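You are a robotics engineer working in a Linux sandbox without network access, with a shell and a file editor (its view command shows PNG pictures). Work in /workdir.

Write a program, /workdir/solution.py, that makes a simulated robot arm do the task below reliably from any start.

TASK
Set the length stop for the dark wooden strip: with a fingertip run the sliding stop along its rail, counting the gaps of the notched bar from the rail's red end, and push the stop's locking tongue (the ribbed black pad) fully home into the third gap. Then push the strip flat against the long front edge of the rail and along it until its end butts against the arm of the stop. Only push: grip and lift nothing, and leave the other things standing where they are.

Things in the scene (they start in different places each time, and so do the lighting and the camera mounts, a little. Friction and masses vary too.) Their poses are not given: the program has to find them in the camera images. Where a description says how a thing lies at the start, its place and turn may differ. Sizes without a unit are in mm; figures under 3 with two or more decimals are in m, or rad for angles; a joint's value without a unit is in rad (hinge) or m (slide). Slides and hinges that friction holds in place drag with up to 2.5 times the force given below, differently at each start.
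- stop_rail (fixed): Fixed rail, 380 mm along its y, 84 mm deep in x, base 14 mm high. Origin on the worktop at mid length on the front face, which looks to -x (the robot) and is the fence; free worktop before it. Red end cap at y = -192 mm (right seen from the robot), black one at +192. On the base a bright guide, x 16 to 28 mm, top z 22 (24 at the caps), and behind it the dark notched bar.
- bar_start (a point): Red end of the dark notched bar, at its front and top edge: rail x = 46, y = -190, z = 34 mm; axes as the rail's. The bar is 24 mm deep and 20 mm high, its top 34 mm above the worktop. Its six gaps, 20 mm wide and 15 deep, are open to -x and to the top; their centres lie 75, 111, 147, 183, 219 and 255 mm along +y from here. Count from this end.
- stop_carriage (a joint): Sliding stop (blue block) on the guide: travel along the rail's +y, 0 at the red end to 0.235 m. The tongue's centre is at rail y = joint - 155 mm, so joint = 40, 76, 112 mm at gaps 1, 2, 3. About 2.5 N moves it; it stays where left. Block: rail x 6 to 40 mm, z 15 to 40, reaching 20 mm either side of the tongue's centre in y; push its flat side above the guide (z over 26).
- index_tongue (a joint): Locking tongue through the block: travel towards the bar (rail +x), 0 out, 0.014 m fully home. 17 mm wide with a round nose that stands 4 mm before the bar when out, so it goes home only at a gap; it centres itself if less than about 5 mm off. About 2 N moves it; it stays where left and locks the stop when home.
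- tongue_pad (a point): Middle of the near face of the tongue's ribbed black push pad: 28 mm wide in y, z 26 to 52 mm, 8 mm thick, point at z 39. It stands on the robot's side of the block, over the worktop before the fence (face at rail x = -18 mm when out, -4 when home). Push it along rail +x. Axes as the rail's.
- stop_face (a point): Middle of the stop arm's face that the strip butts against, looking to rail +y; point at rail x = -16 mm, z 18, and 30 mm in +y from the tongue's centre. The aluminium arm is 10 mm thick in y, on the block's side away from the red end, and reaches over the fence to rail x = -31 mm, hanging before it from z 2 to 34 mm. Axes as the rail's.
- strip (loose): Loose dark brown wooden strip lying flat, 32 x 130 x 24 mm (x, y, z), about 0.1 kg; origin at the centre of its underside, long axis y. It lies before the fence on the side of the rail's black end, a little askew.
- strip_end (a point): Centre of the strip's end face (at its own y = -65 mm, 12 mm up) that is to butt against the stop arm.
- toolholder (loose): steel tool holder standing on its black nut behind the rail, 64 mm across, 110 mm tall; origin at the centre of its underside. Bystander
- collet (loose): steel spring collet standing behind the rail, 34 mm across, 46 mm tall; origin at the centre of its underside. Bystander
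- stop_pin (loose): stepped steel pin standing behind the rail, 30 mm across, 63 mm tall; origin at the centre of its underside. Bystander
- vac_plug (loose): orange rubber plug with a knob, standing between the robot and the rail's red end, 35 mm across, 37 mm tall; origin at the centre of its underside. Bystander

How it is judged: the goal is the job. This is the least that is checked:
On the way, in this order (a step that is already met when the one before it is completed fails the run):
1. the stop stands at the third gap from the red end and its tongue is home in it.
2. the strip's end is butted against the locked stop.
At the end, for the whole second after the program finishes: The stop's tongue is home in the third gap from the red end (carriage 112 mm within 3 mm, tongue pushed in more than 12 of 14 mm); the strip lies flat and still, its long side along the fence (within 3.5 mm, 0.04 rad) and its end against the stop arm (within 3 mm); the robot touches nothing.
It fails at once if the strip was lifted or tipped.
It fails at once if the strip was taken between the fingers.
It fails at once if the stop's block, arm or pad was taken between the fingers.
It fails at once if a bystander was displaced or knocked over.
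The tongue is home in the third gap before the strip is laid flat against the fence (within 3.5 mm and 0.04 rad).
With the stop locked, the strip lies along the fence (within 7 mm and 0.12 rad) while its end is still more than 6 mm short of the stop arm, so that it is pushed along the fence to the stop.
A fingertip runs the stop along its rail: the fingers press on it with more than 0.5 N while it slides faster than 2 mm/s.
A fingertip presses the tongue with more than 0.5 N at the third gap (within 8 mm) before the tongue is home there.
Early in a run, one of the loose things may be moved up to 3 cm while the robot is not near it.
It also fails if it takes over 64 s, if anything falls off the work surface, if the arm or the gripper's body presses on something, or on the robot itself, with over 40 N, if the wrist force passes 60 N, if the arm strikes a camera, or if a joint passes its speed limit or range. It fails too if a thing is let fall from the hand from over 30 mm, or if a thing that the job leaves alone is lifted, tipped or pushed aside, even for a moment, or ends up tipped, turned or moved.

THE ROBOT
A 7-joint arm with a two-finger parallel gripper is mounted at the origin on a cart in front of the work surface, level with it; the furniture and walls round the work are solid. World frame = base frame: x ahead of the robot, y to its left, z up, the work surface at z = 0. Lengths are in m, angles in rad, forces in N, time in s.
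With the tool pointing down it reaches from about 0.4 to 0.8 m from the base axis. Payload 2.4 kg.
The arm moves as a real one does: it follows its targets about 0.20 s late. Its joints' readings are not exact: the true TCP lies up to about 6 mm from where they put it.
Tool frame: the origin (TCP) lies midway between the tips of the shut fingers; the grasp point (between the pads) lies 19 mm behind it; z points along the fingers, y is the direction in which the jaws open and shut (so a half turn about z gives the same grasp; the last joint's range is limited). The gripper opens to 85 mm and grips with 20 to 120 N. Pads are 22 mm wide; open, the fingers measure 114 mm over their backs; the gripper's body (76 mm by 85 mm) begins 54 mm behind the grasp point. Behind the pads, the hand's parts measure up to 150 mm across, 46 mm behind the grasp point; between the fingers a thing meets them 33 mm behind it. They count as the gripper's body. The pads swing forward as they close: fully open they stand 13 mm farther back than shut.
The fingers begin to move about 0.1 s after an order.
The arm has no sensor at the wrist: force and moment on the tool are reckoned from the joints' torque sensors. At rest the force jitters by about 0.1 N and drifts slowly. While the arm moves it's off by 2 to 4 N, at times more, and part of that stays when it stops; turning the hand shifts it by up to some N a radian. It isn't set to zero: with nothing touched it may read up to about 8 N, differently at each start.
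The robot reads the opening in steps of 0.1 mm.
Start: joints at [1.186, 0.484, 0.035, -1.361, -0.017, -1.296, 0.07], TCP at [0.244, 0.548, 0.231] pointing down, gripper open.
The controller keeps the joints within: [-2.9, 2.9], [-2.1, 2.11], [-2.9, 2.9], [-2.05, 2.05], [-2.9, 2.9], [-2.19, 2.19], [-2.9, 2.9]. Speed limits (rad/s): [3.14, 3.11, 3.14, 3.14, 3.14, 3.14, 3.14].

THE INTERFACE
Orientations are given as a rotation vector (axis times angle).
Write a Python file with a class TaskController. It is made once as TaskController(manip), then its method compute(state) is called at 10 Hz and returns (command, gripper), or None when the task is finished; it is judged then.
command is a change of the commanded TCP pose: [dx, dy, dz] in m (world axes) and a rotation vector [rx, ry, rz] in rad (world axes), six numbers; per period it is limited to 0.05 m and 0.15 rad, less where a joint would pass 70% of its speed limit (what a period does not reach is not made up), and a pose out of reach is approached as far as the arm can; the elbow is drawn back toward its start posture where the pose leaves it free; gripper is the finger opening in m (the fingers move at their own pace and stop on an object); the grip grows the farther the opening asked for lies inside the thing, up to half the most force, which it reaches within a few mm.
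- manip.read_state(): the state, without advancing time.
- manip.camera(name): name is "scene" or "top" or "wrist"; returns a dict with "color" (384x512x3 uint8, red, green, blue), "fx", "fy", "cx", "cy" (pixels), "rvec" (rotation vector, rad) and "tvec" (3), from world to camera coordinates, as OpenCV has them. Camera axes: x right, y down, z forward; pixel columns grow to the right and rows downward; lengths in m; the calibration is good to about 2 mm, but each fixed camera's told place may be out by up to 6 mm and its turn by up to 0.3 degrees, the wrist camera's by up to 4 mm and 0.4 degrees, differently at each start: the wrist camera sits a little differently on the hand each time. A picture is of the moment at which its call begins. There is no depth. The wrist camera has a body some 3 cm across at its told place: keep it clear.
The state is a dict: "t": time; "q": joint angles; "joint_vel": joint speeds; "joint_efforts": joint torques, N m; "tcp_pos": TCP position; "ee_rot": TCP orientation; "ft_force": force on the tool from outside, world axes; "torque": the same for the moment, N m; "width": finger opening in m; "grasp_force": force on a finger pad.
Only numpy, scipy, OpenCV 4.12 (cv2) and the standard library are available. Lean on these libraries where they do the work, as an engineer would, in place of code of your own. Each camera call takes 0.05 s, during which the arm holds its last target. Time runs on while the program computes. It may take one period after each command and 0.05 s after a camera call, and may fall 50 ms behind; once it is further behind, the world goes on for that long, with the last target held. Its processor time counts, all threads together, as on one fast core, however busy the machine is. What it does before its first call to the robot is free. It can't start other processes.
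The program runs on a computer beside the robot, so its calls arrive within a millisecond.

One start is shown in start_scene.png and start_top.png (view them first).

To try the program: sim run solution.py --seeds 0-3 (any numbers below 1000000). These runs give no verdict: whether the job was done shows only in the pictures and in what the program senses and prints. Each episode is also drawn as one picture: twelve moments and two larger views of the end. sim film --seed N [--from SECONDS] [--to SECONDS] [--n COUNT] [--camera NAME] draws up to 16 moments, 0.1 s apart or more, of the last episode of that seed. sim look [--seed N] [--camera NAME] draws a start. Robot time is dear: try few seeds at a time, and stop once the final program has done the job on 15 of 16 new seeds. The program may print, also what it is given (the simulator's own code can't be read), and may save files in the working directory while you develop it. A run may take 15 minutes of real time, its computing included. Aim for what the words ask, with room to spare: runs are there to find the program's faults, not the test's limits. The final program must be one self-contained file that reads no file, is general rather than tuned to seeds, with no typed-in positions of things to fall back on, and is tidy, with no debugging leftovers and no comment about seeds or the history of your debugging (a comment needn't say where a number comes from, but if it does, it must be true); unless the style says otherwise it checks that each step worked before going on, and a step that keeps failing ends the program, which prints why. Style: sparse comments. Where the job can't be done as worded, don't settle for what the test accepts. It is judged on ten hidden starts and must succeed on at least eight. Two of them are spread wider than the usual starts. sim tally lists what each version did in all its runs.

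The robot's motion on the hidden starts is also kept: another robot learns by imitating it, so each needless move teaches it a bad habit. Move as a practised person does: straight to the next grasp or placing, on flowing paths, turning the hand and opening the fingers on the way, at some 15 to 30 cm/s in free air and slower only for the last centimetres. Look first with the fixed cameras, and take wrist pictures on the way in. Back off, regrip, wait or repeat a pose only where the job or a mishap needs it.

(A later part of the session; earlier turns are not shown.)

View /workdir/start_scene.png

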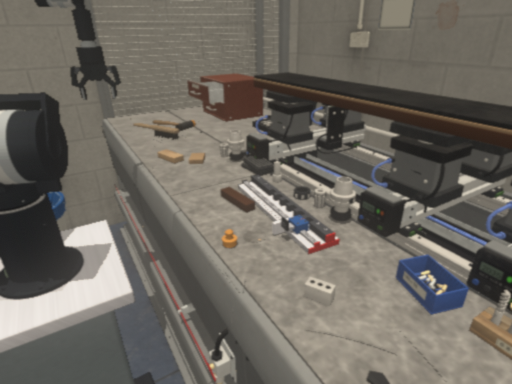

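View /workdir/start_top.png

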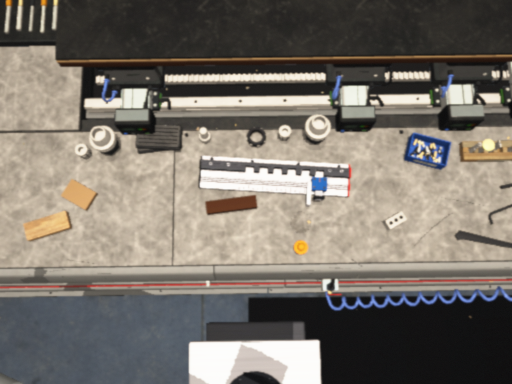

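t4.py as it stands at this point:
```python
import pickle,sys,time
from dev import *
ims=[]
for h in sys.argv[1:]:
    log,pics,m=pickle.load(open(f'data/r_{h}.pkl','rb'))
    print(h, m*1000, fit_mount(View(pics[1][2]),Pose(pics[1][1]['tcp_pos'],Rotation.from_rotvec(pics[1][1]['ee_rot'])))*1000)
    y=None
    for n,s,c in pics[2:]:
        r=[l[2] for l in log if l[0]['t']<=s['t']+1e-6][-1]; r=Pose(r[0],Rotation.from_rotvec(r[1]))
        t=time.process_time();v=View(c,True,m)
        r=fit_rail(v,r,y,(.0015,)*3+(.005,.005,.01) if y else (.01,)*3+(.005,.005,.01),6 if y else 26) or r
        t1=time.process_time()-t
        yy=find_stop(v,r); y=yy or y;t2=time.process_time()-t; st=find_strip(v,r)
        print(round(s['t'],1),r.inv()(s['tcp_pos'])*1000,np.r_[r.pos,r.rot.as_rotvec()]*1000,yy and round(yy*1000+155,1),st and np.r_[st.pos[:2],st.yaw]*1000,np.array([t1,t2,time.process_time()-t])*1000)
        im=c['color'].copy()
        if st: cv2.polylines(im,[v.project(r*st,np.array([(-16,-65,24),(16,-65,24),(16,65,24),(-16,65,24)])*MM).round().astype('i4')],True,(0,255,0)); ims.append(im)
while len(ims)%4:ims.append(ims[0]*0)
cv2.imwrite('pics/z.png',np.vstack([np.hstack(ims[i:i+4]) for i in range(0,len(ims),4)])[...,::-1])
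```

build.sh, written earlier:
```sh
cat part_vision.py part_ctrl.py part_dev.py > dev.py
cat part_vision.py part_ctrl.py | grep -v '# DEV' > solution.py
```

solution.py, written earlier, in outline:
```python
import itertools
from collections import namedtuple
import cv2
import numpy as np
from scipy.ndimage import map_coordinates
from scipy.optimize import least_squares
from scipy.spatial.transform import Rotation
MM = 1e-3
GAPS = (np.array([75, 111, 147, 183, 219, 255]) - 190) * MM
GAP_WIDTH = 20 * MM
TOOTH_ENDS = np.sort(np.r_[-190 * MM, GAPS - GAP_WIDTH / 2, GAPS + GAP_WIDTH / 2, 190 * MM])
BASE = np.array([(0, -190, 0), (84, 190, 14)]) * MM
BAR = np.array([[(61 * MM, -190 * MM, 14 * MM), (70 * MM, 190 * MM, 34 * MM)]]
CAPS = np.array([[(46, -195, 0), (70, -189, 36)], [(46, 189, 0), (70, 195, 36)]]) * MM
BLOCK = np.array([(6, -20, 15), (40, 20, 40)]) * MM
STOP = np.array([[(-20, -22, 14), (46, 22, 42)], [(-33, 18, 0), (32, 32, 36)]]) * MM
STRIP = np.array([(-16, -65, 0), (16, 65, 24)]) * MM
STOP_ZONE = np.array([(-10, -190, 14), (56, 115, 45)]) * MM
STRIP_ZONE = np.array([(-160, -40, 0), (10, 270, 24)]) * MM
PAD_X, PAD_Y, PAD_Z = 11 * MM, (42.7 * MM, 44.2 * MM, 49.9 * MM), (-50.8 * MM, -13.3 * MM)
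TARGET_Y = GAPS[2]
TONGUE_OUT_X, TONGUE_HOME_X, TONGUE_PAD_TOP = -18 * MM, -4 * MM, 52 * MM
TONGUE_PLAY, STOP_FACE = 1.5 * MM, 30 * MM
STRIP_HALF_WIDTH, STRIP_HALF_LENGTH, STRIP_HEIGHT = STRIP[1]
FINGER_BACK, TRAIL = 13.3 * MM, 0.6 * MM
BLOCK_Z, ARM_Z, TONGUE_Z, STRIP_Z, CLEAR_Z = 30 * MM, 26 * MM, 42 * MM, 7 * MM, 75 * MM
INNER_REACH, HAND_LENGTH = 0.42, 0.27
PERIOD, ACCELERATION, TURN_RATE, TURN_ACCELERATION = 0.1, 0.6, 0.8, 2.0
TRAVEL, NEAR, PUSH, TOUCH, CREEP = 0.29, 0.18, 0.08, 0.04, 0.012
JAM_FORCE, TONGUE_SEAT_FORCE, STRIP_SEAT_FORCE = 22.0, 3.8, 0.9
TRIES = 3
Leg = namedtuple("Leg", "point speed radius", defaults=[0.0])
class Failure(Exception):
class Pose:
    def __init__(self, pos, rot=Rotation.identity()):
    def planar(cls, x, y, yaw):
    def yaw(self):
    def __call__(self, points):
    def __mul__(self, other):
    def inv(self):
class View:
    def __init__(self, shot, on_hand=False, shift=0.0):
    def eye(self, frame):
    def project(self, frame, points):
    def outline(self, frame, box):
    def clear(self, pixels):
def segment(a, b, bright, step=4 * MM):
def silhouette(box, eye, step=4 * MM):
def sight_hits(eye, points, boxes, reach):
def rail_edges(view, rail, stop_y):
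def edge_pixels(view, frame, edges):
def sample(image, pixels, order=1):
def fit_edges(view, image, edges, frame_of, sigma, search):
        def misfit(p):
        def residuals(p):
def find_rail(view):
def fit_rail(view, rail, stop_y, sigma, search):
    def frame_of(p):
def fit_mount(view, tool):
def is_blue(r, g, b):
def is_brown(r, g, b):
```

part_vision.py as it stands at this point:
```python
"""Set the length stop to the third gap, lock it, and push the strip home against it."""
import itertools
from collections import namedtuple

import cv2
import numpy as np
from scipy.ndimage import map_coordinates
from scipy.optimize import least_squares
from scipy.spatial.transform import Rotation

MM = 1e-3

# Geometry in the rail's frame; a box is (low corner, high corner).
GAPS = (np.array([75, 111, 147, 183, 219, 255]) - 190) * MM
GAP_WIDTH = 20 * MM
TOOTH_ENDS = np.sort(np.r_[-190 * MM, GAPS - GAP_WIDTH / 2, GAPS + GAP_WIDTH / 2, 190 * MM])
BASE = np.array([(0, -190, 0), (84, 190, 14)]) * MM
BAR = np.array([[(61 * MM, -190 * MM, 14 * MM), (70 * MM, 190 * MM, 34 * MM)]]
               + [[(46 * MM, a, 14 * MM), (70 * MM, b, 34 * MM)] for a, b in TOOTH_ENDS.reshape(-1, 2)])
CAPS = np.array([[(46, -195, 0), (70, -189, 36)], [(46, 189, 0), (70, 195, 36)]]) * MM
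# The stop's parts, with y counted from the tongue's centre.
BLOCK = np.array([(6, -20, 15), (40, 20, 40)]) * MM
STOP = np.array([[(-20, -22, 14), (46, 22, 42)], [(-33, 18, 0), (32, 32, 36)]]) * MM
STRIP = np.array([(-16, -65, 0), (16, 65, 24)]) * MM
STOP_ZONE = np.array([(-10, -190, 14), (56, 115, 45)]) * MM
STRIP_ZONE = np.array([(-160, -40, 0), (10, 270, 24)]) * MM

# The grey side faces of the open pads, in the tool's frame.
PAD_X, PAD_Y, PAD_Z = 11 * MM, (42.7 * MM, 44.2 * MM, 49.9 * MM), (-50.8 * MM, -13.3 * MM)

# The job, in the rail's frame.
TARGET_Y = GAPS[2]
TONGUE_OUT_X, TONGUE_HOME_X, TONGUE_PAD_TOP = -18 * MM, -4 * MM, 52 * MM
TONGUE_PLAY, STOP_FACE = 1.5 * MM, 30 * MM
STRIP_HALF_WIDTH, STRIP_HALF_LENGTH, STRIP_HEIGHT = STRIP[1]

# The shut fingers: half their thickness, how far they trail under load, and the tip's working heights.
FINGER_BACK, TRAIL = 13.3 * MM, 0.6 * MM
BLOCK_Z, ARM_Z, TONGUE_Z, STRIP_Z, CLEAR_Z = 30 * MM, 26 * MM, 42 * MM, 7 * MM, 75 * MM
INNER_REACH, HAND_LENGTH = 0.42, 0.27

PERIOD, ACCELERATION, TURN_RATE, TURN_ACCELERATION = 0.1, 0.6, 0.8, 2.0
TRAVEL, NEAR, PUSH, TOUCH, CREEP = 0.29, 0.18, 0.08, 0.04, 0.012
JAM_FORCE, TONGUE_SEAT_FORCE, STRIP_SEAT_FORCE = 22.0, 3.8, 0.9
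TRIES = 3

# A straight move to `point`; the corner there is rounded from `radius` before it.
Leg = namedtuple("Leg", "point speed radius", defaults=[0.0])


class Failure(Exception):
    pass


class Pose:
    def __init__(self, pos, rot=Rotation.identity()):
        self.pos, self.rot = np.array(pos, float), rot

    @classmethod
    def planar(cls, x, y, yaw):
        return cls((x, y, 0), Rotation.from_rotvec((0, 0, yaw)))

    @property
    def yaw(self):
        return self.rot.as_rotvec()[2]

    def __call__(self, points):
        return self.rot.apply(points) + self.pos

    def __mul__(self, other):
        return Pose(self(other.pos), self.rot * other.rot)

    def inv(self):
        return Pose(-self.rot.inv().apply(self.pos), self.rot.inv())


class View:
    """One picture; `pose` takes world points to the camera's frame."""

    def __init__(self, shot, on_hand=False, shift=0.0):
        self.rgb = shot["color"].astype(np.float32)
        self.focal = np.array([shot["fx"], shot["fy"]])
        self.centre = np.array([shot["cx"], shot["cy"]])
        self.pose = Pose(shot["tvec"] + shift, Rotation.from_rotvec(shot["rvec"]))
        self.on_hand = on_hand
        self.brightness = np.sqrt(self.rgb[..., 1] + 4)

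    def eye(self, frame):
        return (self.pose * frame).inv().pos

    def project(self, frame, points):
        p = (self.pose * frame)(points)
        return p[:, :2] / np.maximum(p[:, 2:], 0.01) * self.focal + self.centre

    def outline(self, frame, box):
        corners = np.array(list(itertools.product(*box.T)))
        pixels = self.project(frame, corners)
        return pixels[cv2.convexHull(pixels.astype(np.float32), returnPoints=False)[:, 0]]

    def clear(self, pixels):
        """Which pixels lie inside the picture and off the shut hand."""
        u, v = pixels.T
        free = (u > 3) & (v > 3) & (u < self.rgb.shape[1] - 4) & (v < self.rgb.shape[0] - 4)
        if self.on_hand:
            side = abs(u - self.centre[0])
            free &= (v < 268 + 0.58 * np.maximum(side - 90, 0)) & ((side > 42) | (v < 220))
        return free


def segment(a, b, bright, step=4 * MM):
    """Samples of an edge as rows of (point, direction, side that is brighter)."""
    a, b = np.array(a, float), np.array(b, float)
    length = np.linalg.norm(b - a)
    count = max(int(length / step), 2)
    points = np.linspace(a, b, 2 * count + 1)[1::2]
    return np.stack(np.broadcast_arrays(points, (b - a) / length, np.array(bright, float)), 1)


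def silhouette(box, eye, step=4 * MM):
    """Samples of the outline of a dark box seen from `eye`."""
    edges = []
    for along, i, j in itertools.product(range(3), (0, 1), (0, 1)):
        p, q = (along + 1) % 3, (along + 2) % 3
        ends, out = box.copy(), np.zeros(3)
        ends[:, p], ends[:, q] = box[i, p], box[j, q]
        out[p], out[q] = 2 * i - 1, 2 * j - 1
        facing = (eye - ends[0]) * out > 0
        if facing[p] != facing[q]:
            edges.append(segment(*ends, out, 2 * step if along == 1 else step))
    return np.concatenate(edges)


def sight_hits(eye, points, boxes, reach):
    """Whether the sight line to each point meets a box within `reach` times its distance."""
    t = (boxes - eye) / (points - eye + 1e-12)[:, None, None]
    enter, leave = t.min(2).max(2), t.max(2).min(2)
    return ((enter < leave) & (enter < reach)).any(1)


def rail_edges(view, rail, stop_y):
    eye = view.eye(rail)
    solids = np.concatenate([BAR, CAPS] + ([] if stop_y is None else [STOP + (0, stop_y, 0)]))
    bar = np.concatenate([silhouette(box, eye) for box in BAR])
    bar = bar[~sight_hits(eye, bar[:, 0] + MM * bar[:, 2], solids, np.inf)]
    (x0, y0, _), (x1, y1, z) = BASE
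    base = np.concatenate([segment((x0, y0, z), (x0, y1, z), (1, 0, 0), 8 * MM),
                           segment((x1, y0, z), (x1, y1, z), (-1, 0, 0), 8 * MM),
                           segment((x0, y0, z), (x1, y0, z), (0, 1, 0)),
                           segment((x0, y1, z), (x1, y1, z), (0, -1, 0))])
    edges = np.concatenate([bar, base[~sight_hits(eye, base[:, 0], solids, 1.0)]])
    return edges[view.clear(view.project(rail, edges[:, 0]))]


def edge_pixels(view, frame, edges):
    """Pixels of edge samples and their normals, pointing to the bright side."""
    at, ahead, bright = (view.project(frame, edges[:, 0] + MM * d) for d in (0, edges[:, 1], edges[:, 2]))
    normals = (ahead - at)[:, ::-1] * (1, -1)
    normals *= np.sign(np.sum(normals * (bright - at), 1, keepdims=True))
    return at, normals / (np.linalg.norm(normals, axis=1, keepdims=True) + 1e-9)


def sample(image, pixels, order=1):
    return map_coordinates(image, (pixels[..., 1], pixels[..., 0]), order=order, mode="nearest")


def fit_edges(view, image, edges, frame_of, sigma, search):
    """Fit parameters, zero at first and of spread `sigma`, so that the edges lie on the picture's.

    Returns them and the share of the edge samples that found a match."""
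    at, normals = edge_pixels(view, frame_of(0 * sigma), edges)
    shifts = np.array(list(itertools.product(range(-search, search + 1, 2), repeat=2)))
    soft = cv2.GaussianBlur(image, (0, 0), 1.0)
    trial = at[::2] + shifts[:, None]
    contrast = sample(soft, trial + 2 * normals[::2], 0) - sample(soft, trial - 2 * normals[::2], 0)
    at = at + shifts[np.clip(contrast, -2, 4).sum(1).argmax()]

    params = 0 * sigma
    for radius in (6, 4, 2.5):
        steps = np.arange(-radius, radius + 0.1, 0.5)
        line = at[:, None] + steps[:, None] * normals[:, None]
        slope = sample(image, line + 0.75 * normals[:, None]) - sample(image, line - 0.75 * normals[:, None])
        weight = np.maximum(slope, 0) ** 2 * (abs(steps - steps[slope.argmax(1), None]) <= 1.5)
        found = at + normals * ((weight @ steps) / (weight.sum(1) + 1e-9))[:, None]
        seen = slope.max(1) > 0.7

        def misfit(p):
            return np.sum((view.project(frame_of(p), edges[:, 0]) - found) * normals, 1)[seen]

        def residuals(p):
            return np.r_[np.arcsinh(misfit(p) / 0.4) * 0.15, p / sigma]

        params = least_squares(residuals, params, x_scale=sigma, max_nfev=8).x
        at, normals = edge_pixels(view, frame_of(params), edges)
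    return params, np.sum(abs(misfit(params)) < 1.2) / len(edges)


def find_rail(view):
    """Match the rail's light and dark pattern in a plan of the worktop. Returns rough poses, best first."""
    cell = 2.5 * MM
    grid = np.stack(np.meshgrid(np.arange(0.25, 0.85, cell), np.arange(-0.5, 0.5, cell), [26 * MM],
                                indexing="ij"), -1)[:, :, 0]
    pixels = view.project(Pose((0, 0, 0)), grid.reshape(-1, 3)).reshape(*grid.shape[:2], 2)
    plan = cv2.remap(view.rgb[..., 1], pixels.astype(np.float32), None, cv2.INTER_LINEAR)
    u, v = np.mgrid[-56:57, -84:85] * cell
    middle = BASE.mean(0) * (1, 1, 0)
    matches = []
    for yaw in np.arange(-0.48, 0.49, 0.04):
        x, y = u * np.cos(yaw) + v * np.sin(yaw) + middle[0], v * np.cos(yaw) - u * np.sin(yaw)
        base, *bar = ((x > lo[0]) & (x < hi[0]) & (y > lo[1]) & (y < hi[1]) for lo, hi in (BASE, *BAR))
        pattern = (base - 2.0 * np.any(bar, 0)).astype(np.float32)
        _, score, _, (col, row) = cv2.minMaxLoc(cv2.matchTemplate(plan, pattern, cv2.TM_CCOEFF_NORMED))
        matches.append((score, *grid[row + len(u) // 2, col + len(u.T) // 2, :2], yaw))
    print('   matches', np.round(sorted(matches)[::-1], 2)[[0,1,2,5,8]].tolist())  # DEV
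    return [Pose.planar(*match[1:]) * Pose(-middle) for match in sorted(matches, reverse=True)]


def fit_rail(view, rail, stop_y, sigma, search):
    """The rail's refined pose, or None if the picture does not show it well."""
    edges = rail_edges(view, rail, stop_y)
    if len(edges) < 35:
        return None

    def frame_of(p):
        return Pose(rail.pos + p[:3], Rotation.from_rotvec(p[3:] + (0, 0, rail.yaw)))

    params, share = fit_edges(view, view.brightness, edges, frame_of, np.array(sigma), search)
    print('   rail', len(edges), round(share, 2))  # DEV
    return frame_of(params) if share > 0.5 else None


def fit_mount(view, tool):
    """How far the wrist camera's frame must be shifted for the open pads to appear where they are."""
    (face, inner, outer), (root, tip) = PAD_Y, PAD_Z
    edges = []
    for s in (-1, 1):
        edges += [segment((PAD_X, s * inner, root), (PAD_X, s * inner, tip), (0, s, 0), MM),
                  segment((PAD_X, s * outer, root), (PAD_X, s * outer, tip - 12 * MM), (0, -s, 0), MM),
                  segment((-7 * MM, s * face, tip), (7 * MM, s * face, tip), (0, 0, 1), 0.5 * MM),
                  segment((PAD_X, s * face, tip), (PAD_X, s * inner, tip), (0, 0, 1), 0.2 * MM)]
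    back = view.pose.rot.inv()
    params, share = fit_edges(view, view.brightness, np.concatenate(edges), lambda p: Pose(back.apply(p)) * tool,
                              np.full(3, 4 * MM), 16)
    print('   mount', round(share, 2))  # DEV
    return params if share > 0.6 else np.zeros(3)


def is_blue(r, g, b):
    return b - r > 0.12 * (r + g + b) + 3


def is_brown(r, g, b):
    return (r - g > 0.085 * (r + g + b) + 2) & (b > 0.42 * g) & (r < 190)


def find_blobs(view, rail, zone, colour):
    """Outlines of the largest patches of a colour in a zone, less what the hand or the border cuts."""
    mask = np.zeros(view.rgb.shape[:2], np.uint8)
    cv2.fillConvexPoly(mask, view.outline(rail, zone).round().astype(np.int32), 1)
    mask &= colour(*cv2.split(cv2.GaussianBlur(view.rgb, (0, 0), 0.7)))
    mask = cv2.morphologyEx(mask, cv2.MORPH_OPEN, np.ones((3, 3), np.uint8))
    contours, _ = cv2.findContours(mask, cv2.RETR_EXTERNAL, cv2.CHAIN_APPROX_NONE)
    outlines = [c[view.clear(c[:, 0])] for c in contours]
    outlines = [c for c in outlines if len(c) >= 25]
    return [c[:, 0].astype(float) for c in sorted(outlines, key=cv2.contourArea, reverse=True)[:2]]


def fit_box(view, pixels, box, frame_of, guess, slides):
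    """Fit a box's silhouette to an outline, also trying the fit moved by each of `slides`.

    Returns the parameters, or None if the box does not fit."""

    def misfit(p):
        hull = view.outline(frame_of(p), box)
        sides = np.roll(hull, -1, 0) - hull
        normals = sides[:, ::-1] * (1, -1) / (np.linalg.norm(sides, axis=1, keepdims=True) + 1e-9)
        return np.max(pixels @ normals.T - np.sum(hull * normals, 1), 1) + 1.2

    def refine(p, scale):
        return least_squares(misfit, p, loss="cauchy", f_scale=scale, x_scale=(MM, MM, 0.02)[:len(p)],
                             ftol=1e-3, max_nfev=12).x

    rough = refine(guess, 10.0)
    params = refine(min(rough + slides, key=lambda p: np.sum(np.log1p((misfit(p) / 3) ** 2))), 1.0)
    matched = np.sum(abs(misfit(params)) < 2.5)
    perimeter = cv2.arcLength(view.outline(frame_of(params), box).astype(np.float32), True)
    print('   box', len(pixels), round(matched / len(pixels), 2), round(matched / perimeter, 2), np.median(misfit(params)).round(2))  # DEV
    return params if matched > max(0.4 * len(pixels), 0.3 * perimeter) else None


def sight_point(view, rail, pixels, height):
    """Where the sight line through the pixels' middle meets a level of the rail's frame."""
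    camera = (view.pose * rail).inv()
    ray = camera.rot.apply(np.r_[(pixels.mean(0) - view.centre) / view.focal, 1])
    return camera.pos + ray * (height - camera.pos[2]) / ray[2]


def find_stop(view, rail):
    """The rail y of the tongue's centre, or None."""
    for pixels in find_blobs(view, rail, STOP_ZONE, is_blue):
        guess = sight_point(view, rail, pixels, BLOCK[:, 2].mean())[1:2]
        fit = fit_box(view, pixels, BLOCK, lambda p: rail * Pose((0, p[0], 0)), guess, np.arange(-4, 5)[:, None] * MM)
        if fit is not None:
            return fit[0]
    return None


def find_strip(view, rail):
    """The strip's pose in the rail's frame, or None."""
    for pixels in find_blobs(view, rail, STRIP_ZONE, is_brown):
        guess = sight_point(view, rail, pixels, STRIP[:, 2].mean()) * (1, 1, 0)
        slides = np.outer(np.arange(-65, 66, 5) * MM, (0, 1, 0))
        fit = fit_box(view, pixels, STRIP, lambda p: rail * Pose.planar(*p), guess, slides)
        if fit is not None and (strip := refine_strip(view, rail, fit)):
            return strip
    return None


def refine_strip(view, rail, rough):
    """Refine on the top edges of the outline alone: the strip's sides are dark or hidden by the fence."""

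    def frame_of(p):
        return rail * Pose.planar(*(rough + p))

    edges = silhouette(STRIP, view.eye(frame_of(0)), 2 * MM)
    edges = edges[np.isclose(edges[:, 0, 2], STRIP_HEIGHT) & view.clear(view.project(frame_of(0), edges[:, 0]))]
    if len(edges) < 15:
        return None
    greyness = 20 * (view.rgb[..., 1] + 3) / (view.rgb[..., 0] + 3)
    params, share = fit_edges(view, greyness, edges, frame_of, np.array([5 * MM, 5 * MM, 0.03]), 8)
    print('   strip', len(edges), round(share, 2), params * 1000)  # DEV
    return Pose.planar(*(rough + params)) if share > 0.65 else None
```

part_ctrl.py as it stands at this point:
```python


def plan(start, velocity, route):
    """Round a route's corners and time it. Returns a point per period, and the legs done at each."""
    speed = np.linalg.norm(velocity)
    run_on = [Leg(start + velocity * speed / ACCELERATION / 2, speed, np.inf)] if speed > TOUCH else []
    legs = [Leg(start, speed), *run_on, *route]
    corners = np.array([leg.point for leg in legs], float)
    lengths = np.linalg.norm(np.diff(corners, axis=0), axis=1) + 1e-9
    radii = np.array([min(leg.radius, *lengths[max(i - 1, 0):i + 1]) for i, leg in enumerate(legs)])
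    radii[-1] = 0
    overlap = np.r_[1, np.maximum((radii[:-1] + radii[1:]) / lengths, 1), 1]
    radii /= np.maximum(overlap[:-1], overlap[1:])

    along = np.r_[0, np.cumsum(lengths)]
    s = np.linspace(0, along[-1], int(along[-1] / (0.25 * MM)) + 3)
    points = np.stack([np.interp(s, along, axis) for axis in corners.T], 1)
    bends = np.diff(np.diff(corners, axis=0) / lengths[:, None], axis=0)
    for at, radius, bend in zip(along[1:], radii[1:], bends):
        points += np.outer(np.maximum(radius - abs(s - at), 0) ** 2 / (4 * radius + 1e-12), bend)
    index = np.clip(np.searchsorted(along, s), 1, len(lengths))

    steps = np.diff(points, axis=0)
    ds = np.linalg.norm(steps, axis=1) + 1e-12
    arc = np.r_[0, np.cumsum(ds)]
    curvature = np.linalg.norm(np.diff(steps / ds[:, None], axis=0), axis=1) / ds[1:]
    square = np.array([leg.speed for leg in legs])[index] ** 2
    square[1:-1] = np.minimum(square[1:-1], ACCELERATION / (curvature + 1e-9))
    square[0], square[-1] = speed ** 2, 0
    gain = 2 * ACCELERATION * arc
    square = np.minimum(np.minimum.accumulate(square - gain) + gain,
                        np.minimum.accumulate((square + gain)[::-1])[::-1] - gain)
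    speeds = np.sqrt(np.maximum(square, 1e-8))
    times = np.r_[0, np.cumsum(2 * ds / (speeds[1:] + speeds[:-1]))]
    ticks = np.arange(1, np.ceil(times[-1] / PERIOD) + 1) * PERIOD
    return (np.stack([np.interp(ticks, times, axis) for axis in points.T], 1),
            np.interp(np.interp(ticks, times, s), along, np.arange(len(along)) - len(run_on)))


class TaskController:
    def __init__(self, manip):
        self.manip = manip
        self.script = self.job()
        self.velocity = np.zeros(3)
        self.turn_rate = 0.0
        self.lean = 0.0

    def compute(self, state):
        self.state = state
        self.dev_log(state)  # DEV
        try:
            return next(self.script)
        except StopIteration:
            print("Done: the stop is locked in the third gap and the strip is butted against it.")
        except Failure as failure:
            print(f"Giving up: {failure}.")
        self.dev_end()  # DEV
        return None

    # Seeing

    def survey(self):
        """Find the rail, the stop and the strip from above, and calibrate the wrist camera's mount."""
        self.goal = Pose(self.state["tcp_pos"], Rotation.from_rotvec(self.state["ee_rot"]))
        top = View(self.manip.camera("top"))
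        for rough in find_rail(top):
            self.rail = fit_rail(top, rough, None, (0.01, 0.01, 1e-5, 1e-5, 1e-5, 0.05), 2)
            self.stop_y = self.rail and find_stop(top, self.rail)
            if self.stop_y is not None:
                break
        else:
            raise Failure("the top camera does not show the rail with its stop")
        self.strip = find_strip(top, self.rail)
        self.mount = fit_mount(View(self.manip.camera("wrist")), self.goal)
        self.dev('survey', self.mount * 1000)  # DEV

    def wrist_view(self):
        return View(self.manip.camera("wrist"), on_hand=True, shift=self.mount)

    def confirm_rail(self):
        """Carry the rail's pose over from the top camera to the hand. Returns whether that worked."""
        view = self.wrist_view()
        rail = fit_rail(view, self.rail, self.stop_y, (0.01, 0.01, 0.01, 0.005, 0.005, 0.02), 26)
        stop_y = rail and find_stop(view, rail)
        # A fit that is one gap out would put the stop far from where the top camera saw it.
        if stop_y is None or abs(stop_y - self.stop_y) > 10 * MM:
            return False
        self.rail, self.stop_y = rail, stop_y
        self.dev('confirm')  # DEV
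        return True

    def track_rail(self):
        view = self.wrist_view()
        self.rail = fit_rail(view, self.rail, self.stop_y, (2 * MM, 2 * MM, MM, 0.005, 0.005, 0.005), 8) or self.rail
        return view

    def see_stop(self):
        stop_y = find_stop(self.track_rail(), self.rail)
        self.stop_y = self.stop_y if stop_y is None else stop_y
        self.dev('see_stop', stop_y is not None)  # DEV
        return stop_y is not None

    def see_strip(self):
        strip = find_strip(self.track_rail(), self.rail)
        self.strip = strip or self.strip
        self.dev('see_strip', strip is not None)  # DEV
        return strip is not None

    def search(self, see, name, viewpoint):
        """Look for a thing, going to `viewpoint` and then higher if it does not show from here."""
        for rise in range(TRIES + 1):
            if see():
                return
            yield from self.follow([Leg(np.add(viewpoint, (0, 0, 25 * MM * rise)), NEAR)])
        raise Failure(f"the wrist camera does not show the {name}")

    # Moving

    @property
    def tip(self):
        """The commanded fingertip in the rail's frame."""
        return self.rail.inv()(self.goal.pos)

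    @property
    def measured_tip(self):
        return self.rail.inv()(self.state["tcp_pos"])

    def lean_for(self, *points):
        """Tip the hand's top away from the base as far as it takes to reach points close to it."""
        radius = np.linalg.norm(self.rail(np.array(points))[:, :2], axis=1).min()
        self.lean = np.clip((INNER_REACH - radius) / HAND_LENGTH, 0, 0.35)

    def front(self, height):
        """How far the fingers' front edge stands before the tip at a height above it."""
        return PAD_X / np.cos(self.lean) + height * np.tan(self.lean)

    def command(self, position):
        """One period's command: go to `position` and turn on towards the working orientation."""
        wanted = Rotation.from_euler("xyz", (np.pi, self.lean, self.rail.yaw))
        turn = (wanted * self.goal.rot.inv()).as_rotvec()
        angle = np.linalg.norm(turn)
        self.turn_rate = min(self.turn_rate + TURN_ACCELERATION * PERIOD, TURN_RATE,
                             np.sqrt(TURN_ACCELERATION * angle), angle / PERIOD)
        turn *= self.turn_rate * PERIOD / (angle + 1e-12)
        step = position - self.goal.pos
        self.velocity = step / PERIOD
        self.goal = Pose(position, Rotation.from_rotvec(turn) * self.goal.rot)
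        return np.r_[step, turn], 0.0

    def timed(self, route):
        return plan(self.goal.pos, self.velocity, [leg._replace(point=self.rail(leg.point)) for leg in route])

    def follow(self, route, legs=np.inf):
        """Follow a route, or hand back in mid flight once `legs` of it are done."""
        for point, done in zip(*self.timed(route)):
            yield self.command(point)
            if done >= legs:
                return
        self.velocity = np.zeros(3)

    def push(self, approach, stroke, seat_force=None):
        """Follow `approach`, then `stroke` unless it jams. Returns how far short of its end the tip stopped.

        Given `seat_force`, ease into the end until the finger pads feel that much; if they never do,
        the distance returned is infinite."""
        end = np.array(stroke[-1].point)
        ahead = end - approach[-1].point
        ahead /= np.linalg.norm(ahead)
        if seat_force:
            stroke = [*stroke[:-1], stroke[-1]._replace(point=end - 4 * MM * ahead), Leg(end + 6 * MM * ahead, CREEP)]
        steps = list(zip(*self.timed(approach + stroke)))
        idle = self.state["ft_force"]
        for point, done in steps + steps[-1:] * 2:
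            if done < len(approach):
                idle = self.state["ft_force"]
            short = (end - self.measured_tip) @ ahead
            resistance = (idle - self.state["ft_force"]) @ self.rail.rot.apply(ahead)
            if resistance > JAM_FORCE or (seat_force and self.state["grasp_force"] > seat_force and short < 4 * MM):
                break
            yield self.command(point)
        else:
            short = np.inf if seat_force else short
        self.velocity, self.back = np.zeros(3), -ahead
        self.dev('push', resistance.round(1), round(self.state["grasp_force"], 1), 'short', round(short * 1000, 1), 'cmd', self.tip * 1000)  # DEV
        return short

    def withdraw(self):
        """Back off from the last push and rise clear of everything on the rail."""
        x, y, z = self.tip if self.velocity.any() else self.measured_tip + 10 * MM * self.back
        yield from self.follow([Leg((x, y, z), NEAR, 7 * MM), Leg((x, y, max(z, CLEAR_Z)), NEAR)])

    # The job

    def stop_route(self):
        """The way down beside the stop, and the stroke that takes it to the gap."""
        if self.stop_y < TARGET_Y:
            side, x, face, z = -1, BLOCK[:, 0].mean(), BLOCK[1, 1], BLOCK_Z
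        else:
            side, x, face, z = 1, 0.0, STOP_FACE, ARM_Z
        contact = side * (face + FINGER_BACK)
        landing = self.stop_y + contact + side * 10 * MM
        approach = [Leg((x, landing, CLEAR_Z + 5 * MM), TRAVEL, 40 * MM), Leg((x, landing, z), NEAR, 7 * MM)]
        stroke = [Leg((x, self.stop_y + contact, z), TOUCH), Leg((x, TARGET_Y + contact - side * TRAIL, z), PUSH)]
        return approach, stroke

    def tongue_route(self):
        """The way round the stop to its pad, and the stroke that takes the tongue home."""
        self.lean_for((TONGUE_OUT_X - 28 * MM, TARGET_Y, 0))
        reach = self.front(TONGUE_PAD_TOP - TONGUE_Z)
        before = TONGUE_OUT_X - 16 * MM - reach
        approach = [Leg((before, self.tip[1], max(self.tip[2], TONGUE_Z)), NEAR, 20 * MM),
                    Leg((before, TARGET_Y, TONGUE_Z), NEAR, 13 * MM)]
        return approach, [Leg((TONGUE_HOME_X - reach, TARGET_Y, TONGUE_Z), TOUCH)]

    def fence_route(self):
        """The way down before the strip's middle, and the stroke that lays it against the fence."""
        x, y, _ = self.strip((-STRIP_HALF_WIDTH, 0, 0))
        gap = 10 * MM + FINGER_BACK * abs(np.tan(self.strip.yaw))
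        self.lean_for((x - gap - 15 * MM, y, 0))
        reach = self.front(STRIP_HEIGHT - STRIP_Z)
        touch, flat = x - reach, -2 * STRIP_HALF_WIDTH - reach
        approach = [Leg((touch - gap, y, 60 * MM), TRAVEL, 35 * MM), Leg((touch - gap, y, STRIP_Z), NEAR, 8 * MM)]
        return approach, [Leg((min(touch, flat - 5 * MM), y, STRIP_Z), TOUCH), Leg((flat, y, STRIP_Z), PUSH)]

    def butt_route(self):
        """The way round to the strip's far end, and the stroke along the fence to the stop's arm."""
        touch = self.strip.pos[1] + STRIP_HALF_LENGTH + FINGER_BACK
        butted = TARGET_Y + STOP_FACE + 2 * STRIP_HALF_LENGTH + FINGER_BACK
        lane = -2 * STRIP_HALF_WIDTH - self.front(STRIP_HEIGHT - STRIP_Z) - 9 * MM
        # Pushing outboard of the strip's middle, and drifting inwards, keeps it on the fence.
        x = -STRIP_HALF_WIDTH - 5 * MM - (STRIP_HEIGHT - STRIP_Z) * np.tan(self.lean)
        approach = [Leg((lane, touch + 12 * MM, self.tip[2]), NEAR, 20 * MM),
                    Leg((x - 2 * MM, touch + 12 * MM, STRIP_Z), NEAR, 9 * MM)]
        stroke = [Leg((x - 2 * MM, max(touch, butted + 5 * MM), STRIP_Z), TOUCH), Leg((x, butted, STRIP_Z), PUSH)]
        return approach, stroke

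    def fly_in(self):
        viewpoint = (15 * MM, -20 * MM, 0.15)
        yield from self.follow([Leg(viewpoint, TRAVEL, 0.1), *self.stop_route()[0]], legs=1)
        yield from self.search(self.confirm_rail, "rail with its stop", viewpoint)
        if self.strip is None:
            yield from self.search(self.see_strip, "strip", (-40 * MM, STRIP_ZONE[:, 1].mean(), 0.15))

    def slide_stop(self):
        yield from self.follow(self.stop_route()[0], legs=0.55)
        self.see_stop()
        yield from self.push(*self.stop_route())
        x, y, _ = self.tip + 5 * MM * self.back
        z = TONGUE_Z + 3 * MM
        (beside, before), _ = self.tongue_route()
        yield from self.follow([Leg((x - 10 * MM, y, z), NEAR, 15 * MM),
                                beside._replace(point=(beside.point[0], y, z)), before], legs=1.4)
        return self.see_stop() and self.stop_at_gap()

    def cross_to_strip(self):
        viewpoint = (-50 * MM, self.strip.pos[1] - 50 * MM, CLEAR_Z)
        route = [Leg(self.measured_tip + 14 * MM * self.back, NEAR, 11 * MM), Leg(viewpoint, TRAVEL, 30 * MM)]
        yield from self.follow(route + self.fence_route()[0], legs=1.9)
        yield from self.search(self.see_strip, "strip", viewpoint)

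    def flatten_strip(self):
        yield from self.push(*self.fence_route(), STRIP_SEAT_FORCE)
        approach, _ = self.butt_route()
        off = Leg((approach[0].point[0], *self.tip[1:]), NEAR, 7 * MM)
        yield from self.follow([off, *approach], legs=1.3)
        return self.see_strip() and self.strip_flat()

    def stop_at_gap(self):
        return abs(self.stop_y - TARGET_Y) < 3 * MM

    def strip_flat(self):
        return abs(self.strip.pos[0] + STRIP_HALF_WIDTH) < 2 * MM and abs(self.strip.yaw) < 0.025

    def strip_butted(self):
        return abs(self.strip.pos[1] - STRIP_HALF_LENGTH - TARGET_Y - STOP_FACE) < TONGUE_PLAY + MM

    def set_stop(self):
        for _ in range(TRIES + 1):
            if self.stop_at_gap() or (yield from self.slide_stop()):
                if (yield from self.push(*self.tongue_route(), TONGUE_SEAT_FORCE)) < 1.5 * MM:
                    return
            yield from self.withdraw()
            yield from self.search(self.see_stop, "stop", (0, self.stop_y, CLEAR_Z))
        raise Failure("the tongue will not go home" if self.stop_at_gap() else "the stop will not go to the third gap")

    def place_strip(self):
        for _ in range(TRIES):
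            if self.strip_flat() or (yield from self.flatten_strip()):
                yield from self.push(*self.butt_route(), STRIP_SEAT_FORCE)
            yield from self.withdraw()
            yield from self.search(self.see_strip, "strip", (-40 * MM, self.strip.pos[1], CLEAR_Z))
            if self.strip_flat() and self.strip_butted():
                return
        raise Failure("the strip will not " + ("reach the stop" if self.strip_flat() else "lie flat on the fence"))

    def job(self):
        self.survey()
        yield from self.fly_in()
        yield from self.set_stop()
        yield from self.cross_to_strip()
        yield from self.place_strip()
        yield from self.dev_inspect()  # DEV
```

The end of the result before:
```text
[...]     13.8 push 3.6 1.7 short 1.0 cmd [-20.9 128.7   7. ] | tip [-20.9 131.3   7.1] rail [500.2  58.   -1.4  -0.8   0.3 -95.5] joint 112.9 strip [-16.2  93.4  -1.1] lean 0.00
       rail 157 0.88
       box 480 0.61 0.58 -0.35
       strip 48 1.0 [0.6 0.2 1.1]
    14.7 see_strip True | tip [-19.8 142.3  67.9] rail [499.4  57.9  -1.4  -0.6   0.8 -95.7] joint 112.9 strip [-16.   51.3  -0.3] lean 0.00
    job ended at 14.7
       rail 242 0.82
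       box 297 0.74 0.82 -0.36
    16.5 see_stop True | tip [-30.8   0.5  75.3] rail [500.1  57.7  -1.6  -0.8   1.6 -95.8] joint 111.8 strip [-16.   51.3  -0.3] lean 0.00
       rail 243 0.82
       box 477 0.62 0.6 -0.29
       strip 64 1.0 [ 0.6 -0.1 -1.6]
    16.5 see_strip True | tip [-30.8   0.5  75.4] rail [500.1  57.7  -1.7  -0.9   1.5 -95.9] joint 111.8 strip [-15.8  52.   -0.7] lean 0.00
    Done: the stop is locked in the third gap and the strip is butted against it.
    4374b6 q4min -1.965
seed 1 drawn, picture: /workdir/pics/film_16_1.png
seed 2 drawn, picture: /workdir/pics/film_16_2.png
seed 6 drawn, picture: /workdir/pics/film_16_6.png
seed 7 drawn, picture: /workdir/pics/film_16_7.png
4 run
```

```bash
cd /workdir; python3 - <<'E'
def rep(a,b):
    global s
    assert s.count(a)==1,(s.count(a),a)
    s=s.replace(a,b)
s=open('part_vision.py').read()
rep('''    def misfit(p):
        hull = view.outline(frame_of(p), box)
        sides = np.roll(hull, -1, 0) - hull
        normals = sides[:, ::-1] * (1, -1) / (np.linalg.norm(sides, axis=1, keepdims=True) + 1e-9)
        return np.max(pixels @ normals.T - np.sum(hull * normals, 1), 1) + 1.2
''','''    top = np.c_[box[:, :2], box[[1, 1], 2]]

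    def outside(hull):
        sides = np.roll(hull, -1, 0) - hull
        normals = sides[:, ::-1] * (1, -1) / (np.linalg.norm(sides, axis=1, keepdims=True) + 1e-9)
        return np.max(pixels @ normals.T - np.sum(hull * normals, 1), 1) + 1.2

    def misfit(p):
        # The sides may be dark or partly hidden, so the outline can lie anywhere on them.
        frame = frame_of(p)
        return np.maximum(outside(view.outline(frame, box)), 0) + np.minimum(outside(view.outline(frame, top)), 0)
''')
rep("matched > max(0.4 * len(pixels), 0.3 * perimeter)","matched > max(0.7 * len(pixels), 0.4 * perimeter)")
rep("JAM_FORCE, TONGUE_SEAT_FORCE, STRIP_SEAT_FORCE = 22.0, 3.8, 0.9\n","JAM_FORCE = 22.0\n")
rep('''defaults=[0.0])
''','''defaults=[0.0])
# A push has seated when the finger pads feel `force` with the tip `within` reach of its expected end.
Seat = namedtuple("Seat", "force within")
TONGUE_SEAT, STRIP_SEAT = Seat(3.8, 1 * MM), Seat(0.9, 4 * MM)
''')
open('part_vision.py','w').write(s)
s=open('part_ctrl.py').read()
a=s.index("    def push(");b=s.index("    def withdraw(")
s=s[:a]+'''    def push(self, approach, stroke, seat=None):
        """Follow `approach`, then `stroke` until it ends, seats or jams. Returns how far short the tip is."""
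        end = np.array(stroke[-1].point)
        ahead = end - approach[-1].point
        ahead /= np.linalg.norm(ahead)
        if seat:
            stroke = [*stroke[:-1], stroke[-1]._replace(point=end - 4 * MM * ahead), Leg(end + 6 * MM * ahead, CREEP)]
        steps = list(zip(*self.timed(approach + stroke)))
        idle = self.state["ft_force"]
        for point, done in steps + steps[-1:] * 6:
            if done < len(approach):
                idle = self.state["ft_force"]
            resistance = (idle - self.state["ft_force"]) @ self.rail.rot.apply(ahead)
            short = (end - self.measured_tip) @ ahead
            there = (short < seat.within and self.state["grasp_force"] > seat.force) if seat else short < 2 * TRAIL
            if resistance > JAM_FORCE or (there and done >= len(approach)):
                break
            yield self.command(point)
        self.velocity, self.back = np.zeros(3), -ahead
        self.dev('push', resistance.round(1), round(self.state["grasp_force"], 1), 'short', round(short * 1000, 1), 'cmd', self.tip * 1000)  # DEV
        return short

'''+s[b:]
s=s.replace("STRIP_SEAT_FORCE","STRIP_SEAT")
rep('''                if (yield from self.push(*self.tongue_route(), TONGUE_SEAT_FORCE)) < 1.5 * MM:
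''','''                short = yield from self.push(*self.tongue_route(), TONGUE_SEAT)
                if short < 1.8 * MM and self.state["grasp_force"] > TONGUE_SEAT.force:
''')
open('part_ctrl.py','w').write(s)
s=open('part_vision.py').read()
rep("13.3 * MM, 0.6 * MM","13.3 * MM, 1 * MM")
open('part_vision.py','w').write(s)
E
sh build.sh; OMP_NUM_THREADS=1 python3 t4.py 7369c7 95e044 e2861d 4374b6 | grep -v '   rail'
cat > t5.py <<'E'
import pickle,glob
from solution import *
S=[l[0] for f in glob.glob('data/r_*.pkl') for l in pickle.load(open(f,'rb'))[0]]
P=np.array([s['tcp_pos'] for s in S]);Z=Rotation.from_rotvec([s['ee_rot'] for s in S]).as_matrix()[:,:,2];q=np.array([s['q'][3] for s in S])
f=lambda p:np.linalg.norm(P-p[0]*Z-[0,0,p[1]],axis=1)-np.sqrt(p[2]+p[3]*np.cos(q))
r=least_squares(f,[.3,.34,.32,.32]);print(r.x,r.fun.std(),np.sqrt(r.x[2]+r.x[3]*np.cos(2.05)))
E
python3 t5.py
```

```text
   mount 0.88
7369c7 [-1.6  1.2 -0.6] [-1.6  1.2 -0.5]
   box 219 0.79 0.86 0.0
   box 311 1.0 0.91 0.11
   strip 46 1.0 [ 0.7 -0.7  1.4]
2.6 [ -3.6  39.2 155.8] [480.4 -39.6  -0.8  -0.8  -0.2 118.7] 17.5 [-42.6 135.9  19.8] [ 58.3  88.9 149.2]
   box 227 0.86 0.95 0.0
   box 165 1.0 0.41 0.0
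3.3 [ 17.3 -98.2 116.5] [481.3 -39.2  -1.1  -0.6   0.1 118.4] 17.1 None [ 39.6  59.9 110.6]
   box 261 1.0 0.86 0.0
   box 108 0.74 0.13 0.0
6.6 [  1.9 -77.6  43.2] [481.4 -39.4  -1.2  -1.    0.5 118.3] 111.0 None [ 39.6  59.9 110. ]
   box 342 0.85 0.9 0.0
   box 464 1.0 0.9 0.0
   strip 38 1.0 [ 0.6 -0.2  0.3]
9.6 [-39.9  38.7  63.8] [480.6 -39.9  -1.3  -1.   -1.3 118.2] 111.5 [-43.  136.4  20.1] [ 38.3  61.6 123.6]
   box 682 1.0 0.89 0.0
   strip 55 1.0 [ 0.4 -0.  -1.2]
12.0 [-51.5 148.8   6.8] [480.  -40.1  -1.3  -0.   -0.1 120. ] None [-16.1 136.3  -3. ] [ 40.5  47.2 128.3]
   box 500 1.0 0.97 0.0
   strip 47 1.0 [ 0.4  0.4 -1. ]
15.6 [-22.1 139.8  67.4] [479.8 -40.   -1.3  -0.3  -0.  118.4] None [-16.1  50.1  -0.4] [ 38.4  43.3 113.1]
   box 288 0.84 0.92 0.0
   box 474 1.0 0.97 0.0
   strip 64 1.0 [ 0.6 -0.3  0.9]
17.3 [-31.1   0.3  75.4] [480.9 -39.9  -1.6  -0.2   1.3 118.6] 110.5 [-16.   50.5   0.3] [ 38.6  58.5 118.5]
   box 288 0.84 0.92 0.0
   box 475 1.0 0.97 0.0
   strip 64 1.0 [ 0.6 -0.3  0.5]
17.4 [-31.1   0.3  75.4] [480.9 -39.9  -1.5  -0.2   1.3 118.7] 110.6 [-16.   50.5  -0.5] [ 38.3  57.7 119.3]
   mount 0.9
95e044 [1.7 2.3 0.7] [1.7 2.3 0.7]
   box 214 0.86 0.93 0.0
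   box 309 1.0 0.88 0.0
   strip 45 1.0 [ 0.7 -1.  -0. ]
2.9 [ -5.4  11.1 150.5] [ 524.7  -54.2   -0.1   -1.     0.  -142.6] 34.3 [-36.7 102.9 -92. ] [ 43.9  64.3 127.6]
   box 157 1.0 0.77 0.0
   box 252 0.9 0.58 0.0
   strip 27 0.81 [ 0.7 -0.1 -0.4]
3.4 [ 25.9 -95.  115.2] [ 525.7  -53.2   -0.3   -0.6   -0.  -144.8] 33.8 [-38.7  74.8 -91.8] [ 44.6  64.5 162.1]
   box 250 1.0 0.84 0.0
   box 211 1.0 0.37 0.0
6.5 [  2.6 -78.7  43.4] [ 525.   -52.1   -0.4   -0.3    0.4 -145. ] 111.4 None [ 41.   61.4 119.9]
   box 325 0.84 0.93 0.0
   box 471 1.0 0.91 0.0
   strip 48 1.0 [ 0.5 -0.8  0.1]
9.5 [-38.2  12.8  62. ] [ 524.   -52.2   -1.6   -1.3    1.  -142.8] 112.1 [-37.5 104.  -92. ] [ 37.7  56.9 114. ]
   box 638 1.0 0.86 0.0
   strip 55 0.75 [ 0.2 -0.3 -0.1]
11.9 [-49.9 116.9   6.6] [ 523.1  -52.    -1.    -0.4   -0.  -141.8] None [-16.  105.2  -3.7] [ 34.2  38.7 106.7]
   box 472 1.0 0.93 0.0
   strip 48 1.0 [ 0.5  0.3 -0. ]
15.1 [-19.8 140.9  67.1] [ 522.5  -52.3   -0.8   -0.3    0.4 -142.5] None [-16.   50.3  -4.1] [ 38.1  42.5 101.8]
   box 293 0.85 0.94 0.0
   box 472 1.0 0.97 0.0
   strip 64 0.98 [ 0.6 -0.  -1.5]
16.9 [-31.8   0.2  75.6] [ 524.2  -52.7   -1.4   -0.5    1.4 -142.5] 110.6 [-15.7  50.5  -2.6] [ 37.6  58.9 120. ]
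   box 293 0.85 0.94 0.0
   box 471 1.0 0.97 0.0
   strip 64 0.98 [ 0.6 -0.   0.4]
16.9 [-31.8   0.   75.7] [ 524.2  -52.7   -1.4   -0.6    1.4 -142.5] 110.6 [-15.7  50.5  -1.3] [ 35.9  54.2 126.7]
   mount 0.9
e2861d [ 2.4  0.4 -3.2] [ 2.4  0.4 -3.2]
   box 211 0.88 0.94 0.0
   box 339 1.0 0.97 0.0
   strip 48 1.0 [ 0.7 -0.6 -0.6]
2.5 [-10.9  27.7 155.8] [480.8   1.9  -0.8  -0.5  -0.4 -53.4] 54.6 [-38.9 128.4  72.2] [ 61.1  80.2 136.3]
   box 191 1.0 0.94 0.02
   box 247 1.0 0.63 0.0
   strip 21 1.0 [0.6 0.  0.1]
3.0 [ 20.1 -77.5 120.4] [481.5   2.1  -1.   -0.8   0.2 -53.3] 54.5 [-39.  129.6  71.6] [32.1 46.1 98.2]
   box 261 1.0 0.85 0.0
   box 140 1.0 0.24 0.0
5.8 [  0.9 -78.5  43. ] [481.9   1.9  -1.2  -0.7   0.6 -53.9] 109.6 None [ 31.2  47.9 101.5]
   box 303 0.84 0.94 -0.08
   box 264 1.0 0.51 0.0
   strip 17 1.0 [0.4 0.  0.5]
8.3 [-27.8 -42.2  67.7] [481.6   1.7  -1.5  -0.8   0.6 -53.8] 110.3 [-39.4 129.1  72.6] [ 30.9  44.7 108.6]
   box 304 0.85 0.95 0.0
   box 270 1.0 0.52 0.0
   strip 17 1.0 [0.4 0.  0.4]
10.8 [-26.4 -42.9  67.5] [481.6   1.7  -1.6  -0.9   0.5 -53.7] 110.4 [-39.4 128.1  73.5] [ 32.6  47.3 109.6]
   box 345 0.85 0.94 0.0
   box 515 1.0 1.0 0.0
   strip 47 1.0 [ 0.4 -0.3  0.1]
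13.6 [-40.7  38.6  64.2] [481.1   1.7  -1.7  -0.   -0.7 -54.1] 110.3 [-39.6 129.1  72.6] [ 50.3  74.2 134.2]
   box 663 1.0 0.86 0.0
   strip 55 0.98 [0.2 0.  1.2]
16.0 [-50.2 139.9   6.2] [480.6   1.6  -1.1   0.6  -0.  -52. ] None [-16.  128.   -2.8] [28.3 32.  86.2]
   box 492 1.0 0.96 0.0
   strip 48 1.0 [0.4 0.4 0.1]
19.4 [-19.9 139.4  68. ] [480.1   1.9  -1.3  -0.3   0.2 -53.6] None [-16.   50.1   0.9] [27.4 32.5 77.9]
   box 300 0.85 0.94 0.0
   box 484 1.0 0.98 0.01
   strip 64 1.0 [ 0.5 -0.   1.2]
21.2 [-31.1   0.6  75.3] [481.1   1.7  -1.5   0.2   1.4 -53.5] 110.5 [-16.   50.4   0.8] [ 30.2  47.2 101.4]
   box 301 0.85 0.94 0.0
   box 484 1.0 0.98 0.01
   strip 64 1.0 [0.5 0.  1.1]
21.2 [-31.1   0.4  75.3] [481.1   1.7  -1.5   0.1   1.4 -53.6] 110.5 [-16.   50.4   0.7] [ 36.3  59.1 114.8]
   mount 0.89
4374b6 [ 0.1 -0.1 -1.4] [ 0.1 -0.1 -1.3]
   box 216 0.88 0.94 0.0
   box 333 1.0 0.96 0.0
   strip 48 1.0 [ 0.6 -0.6 -0.6]
2.5 [-10.3  13.5 153.9] [500.   57.5  -0.7  -2.    0.4 -95.4] 16.8 [-34.8  94.8 117.5] [ 50.3  68.7 121.9]
   box 153 1.0 0.74 0.0
   box 206 1.0 0.51 0.0
   strip 18 1.0 [0.6 0.1 0.9]
3.1 [  25.7 -118.1  111.4] [500.7  58.   -1.2  -0.5   0.2 -97.4] 16.6 [-34.8  94.  119. ] [ 46.3  68.7 144.9]
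   box 272 1.0 0.89 0.0
   box 219 1.0 0.39 0.0
6.4 [  1.3 -79.3  43.2] [500.8  57.9  -1.2  -1.1   0.8 -96.3] 112.7 None [26.9 40.1 65.9]
   box 331 0.85 0.94 0.07
   box 487 1.0 0.94 0.0
   strip 46 1.0 [ 0.4 -0.3 -0.1]
9.4 [-41.1  10.1  62. ] [500.3  57.7  -1.6  -0.8  -0.3 -96. ] 112.8 [-35.1  95.3 117.7] [17.8 29.3 60.2]
   box 653 1.0 0.87 0.0
   strip 55 1.0 [0.2 0.  0.8]
11.8 [-50.7 104.1   6.7] [500.2  58.   -1.4  -0.8   0.4 -95.3] None [-16.2  93.4  -1.3] [18.  21.  57.9]
   box 480 1.0 0.94 0.0
   strip 48 1.0 [ 0.4  0.2 -0.6]
14.7 [-19.8 142.3  67.9] [499.4  57.9  -1.4  -0.6   0.7 -95.6] None [-16.   51.3  -0.2] [18.  20.7 54. ]
   box 297 0.85 0.95 0.0
   box 477 1.0 0.97 0.0
   strip 64 1.0 [ 0.4 -0.1 -0.8]
16.5 [-30.8   0.5  75.4] [500.1  57.7  -1.7  -0.8   1.6 -95.8] 112.0 [-15.8  52.   -0.8] [19.1 32.1 67.9]
   box 298 0.85 0.95 0.0
   box 477 1.0 0.97 0.0
   strip 64 1.0 [ 0.4 -0.1 -0.8]
16.5 [-30.8   0.4  75.4] [500.1  57.7  -1.7  -0.9   1.6 -95.9] 112.0 [-15.8  52.   -0.8] [23.2 36.9 76. ]
[0.32403987 0.24914478 0.36082836 0.39238014] 0.005994894968600776 0.42416104806368826
```

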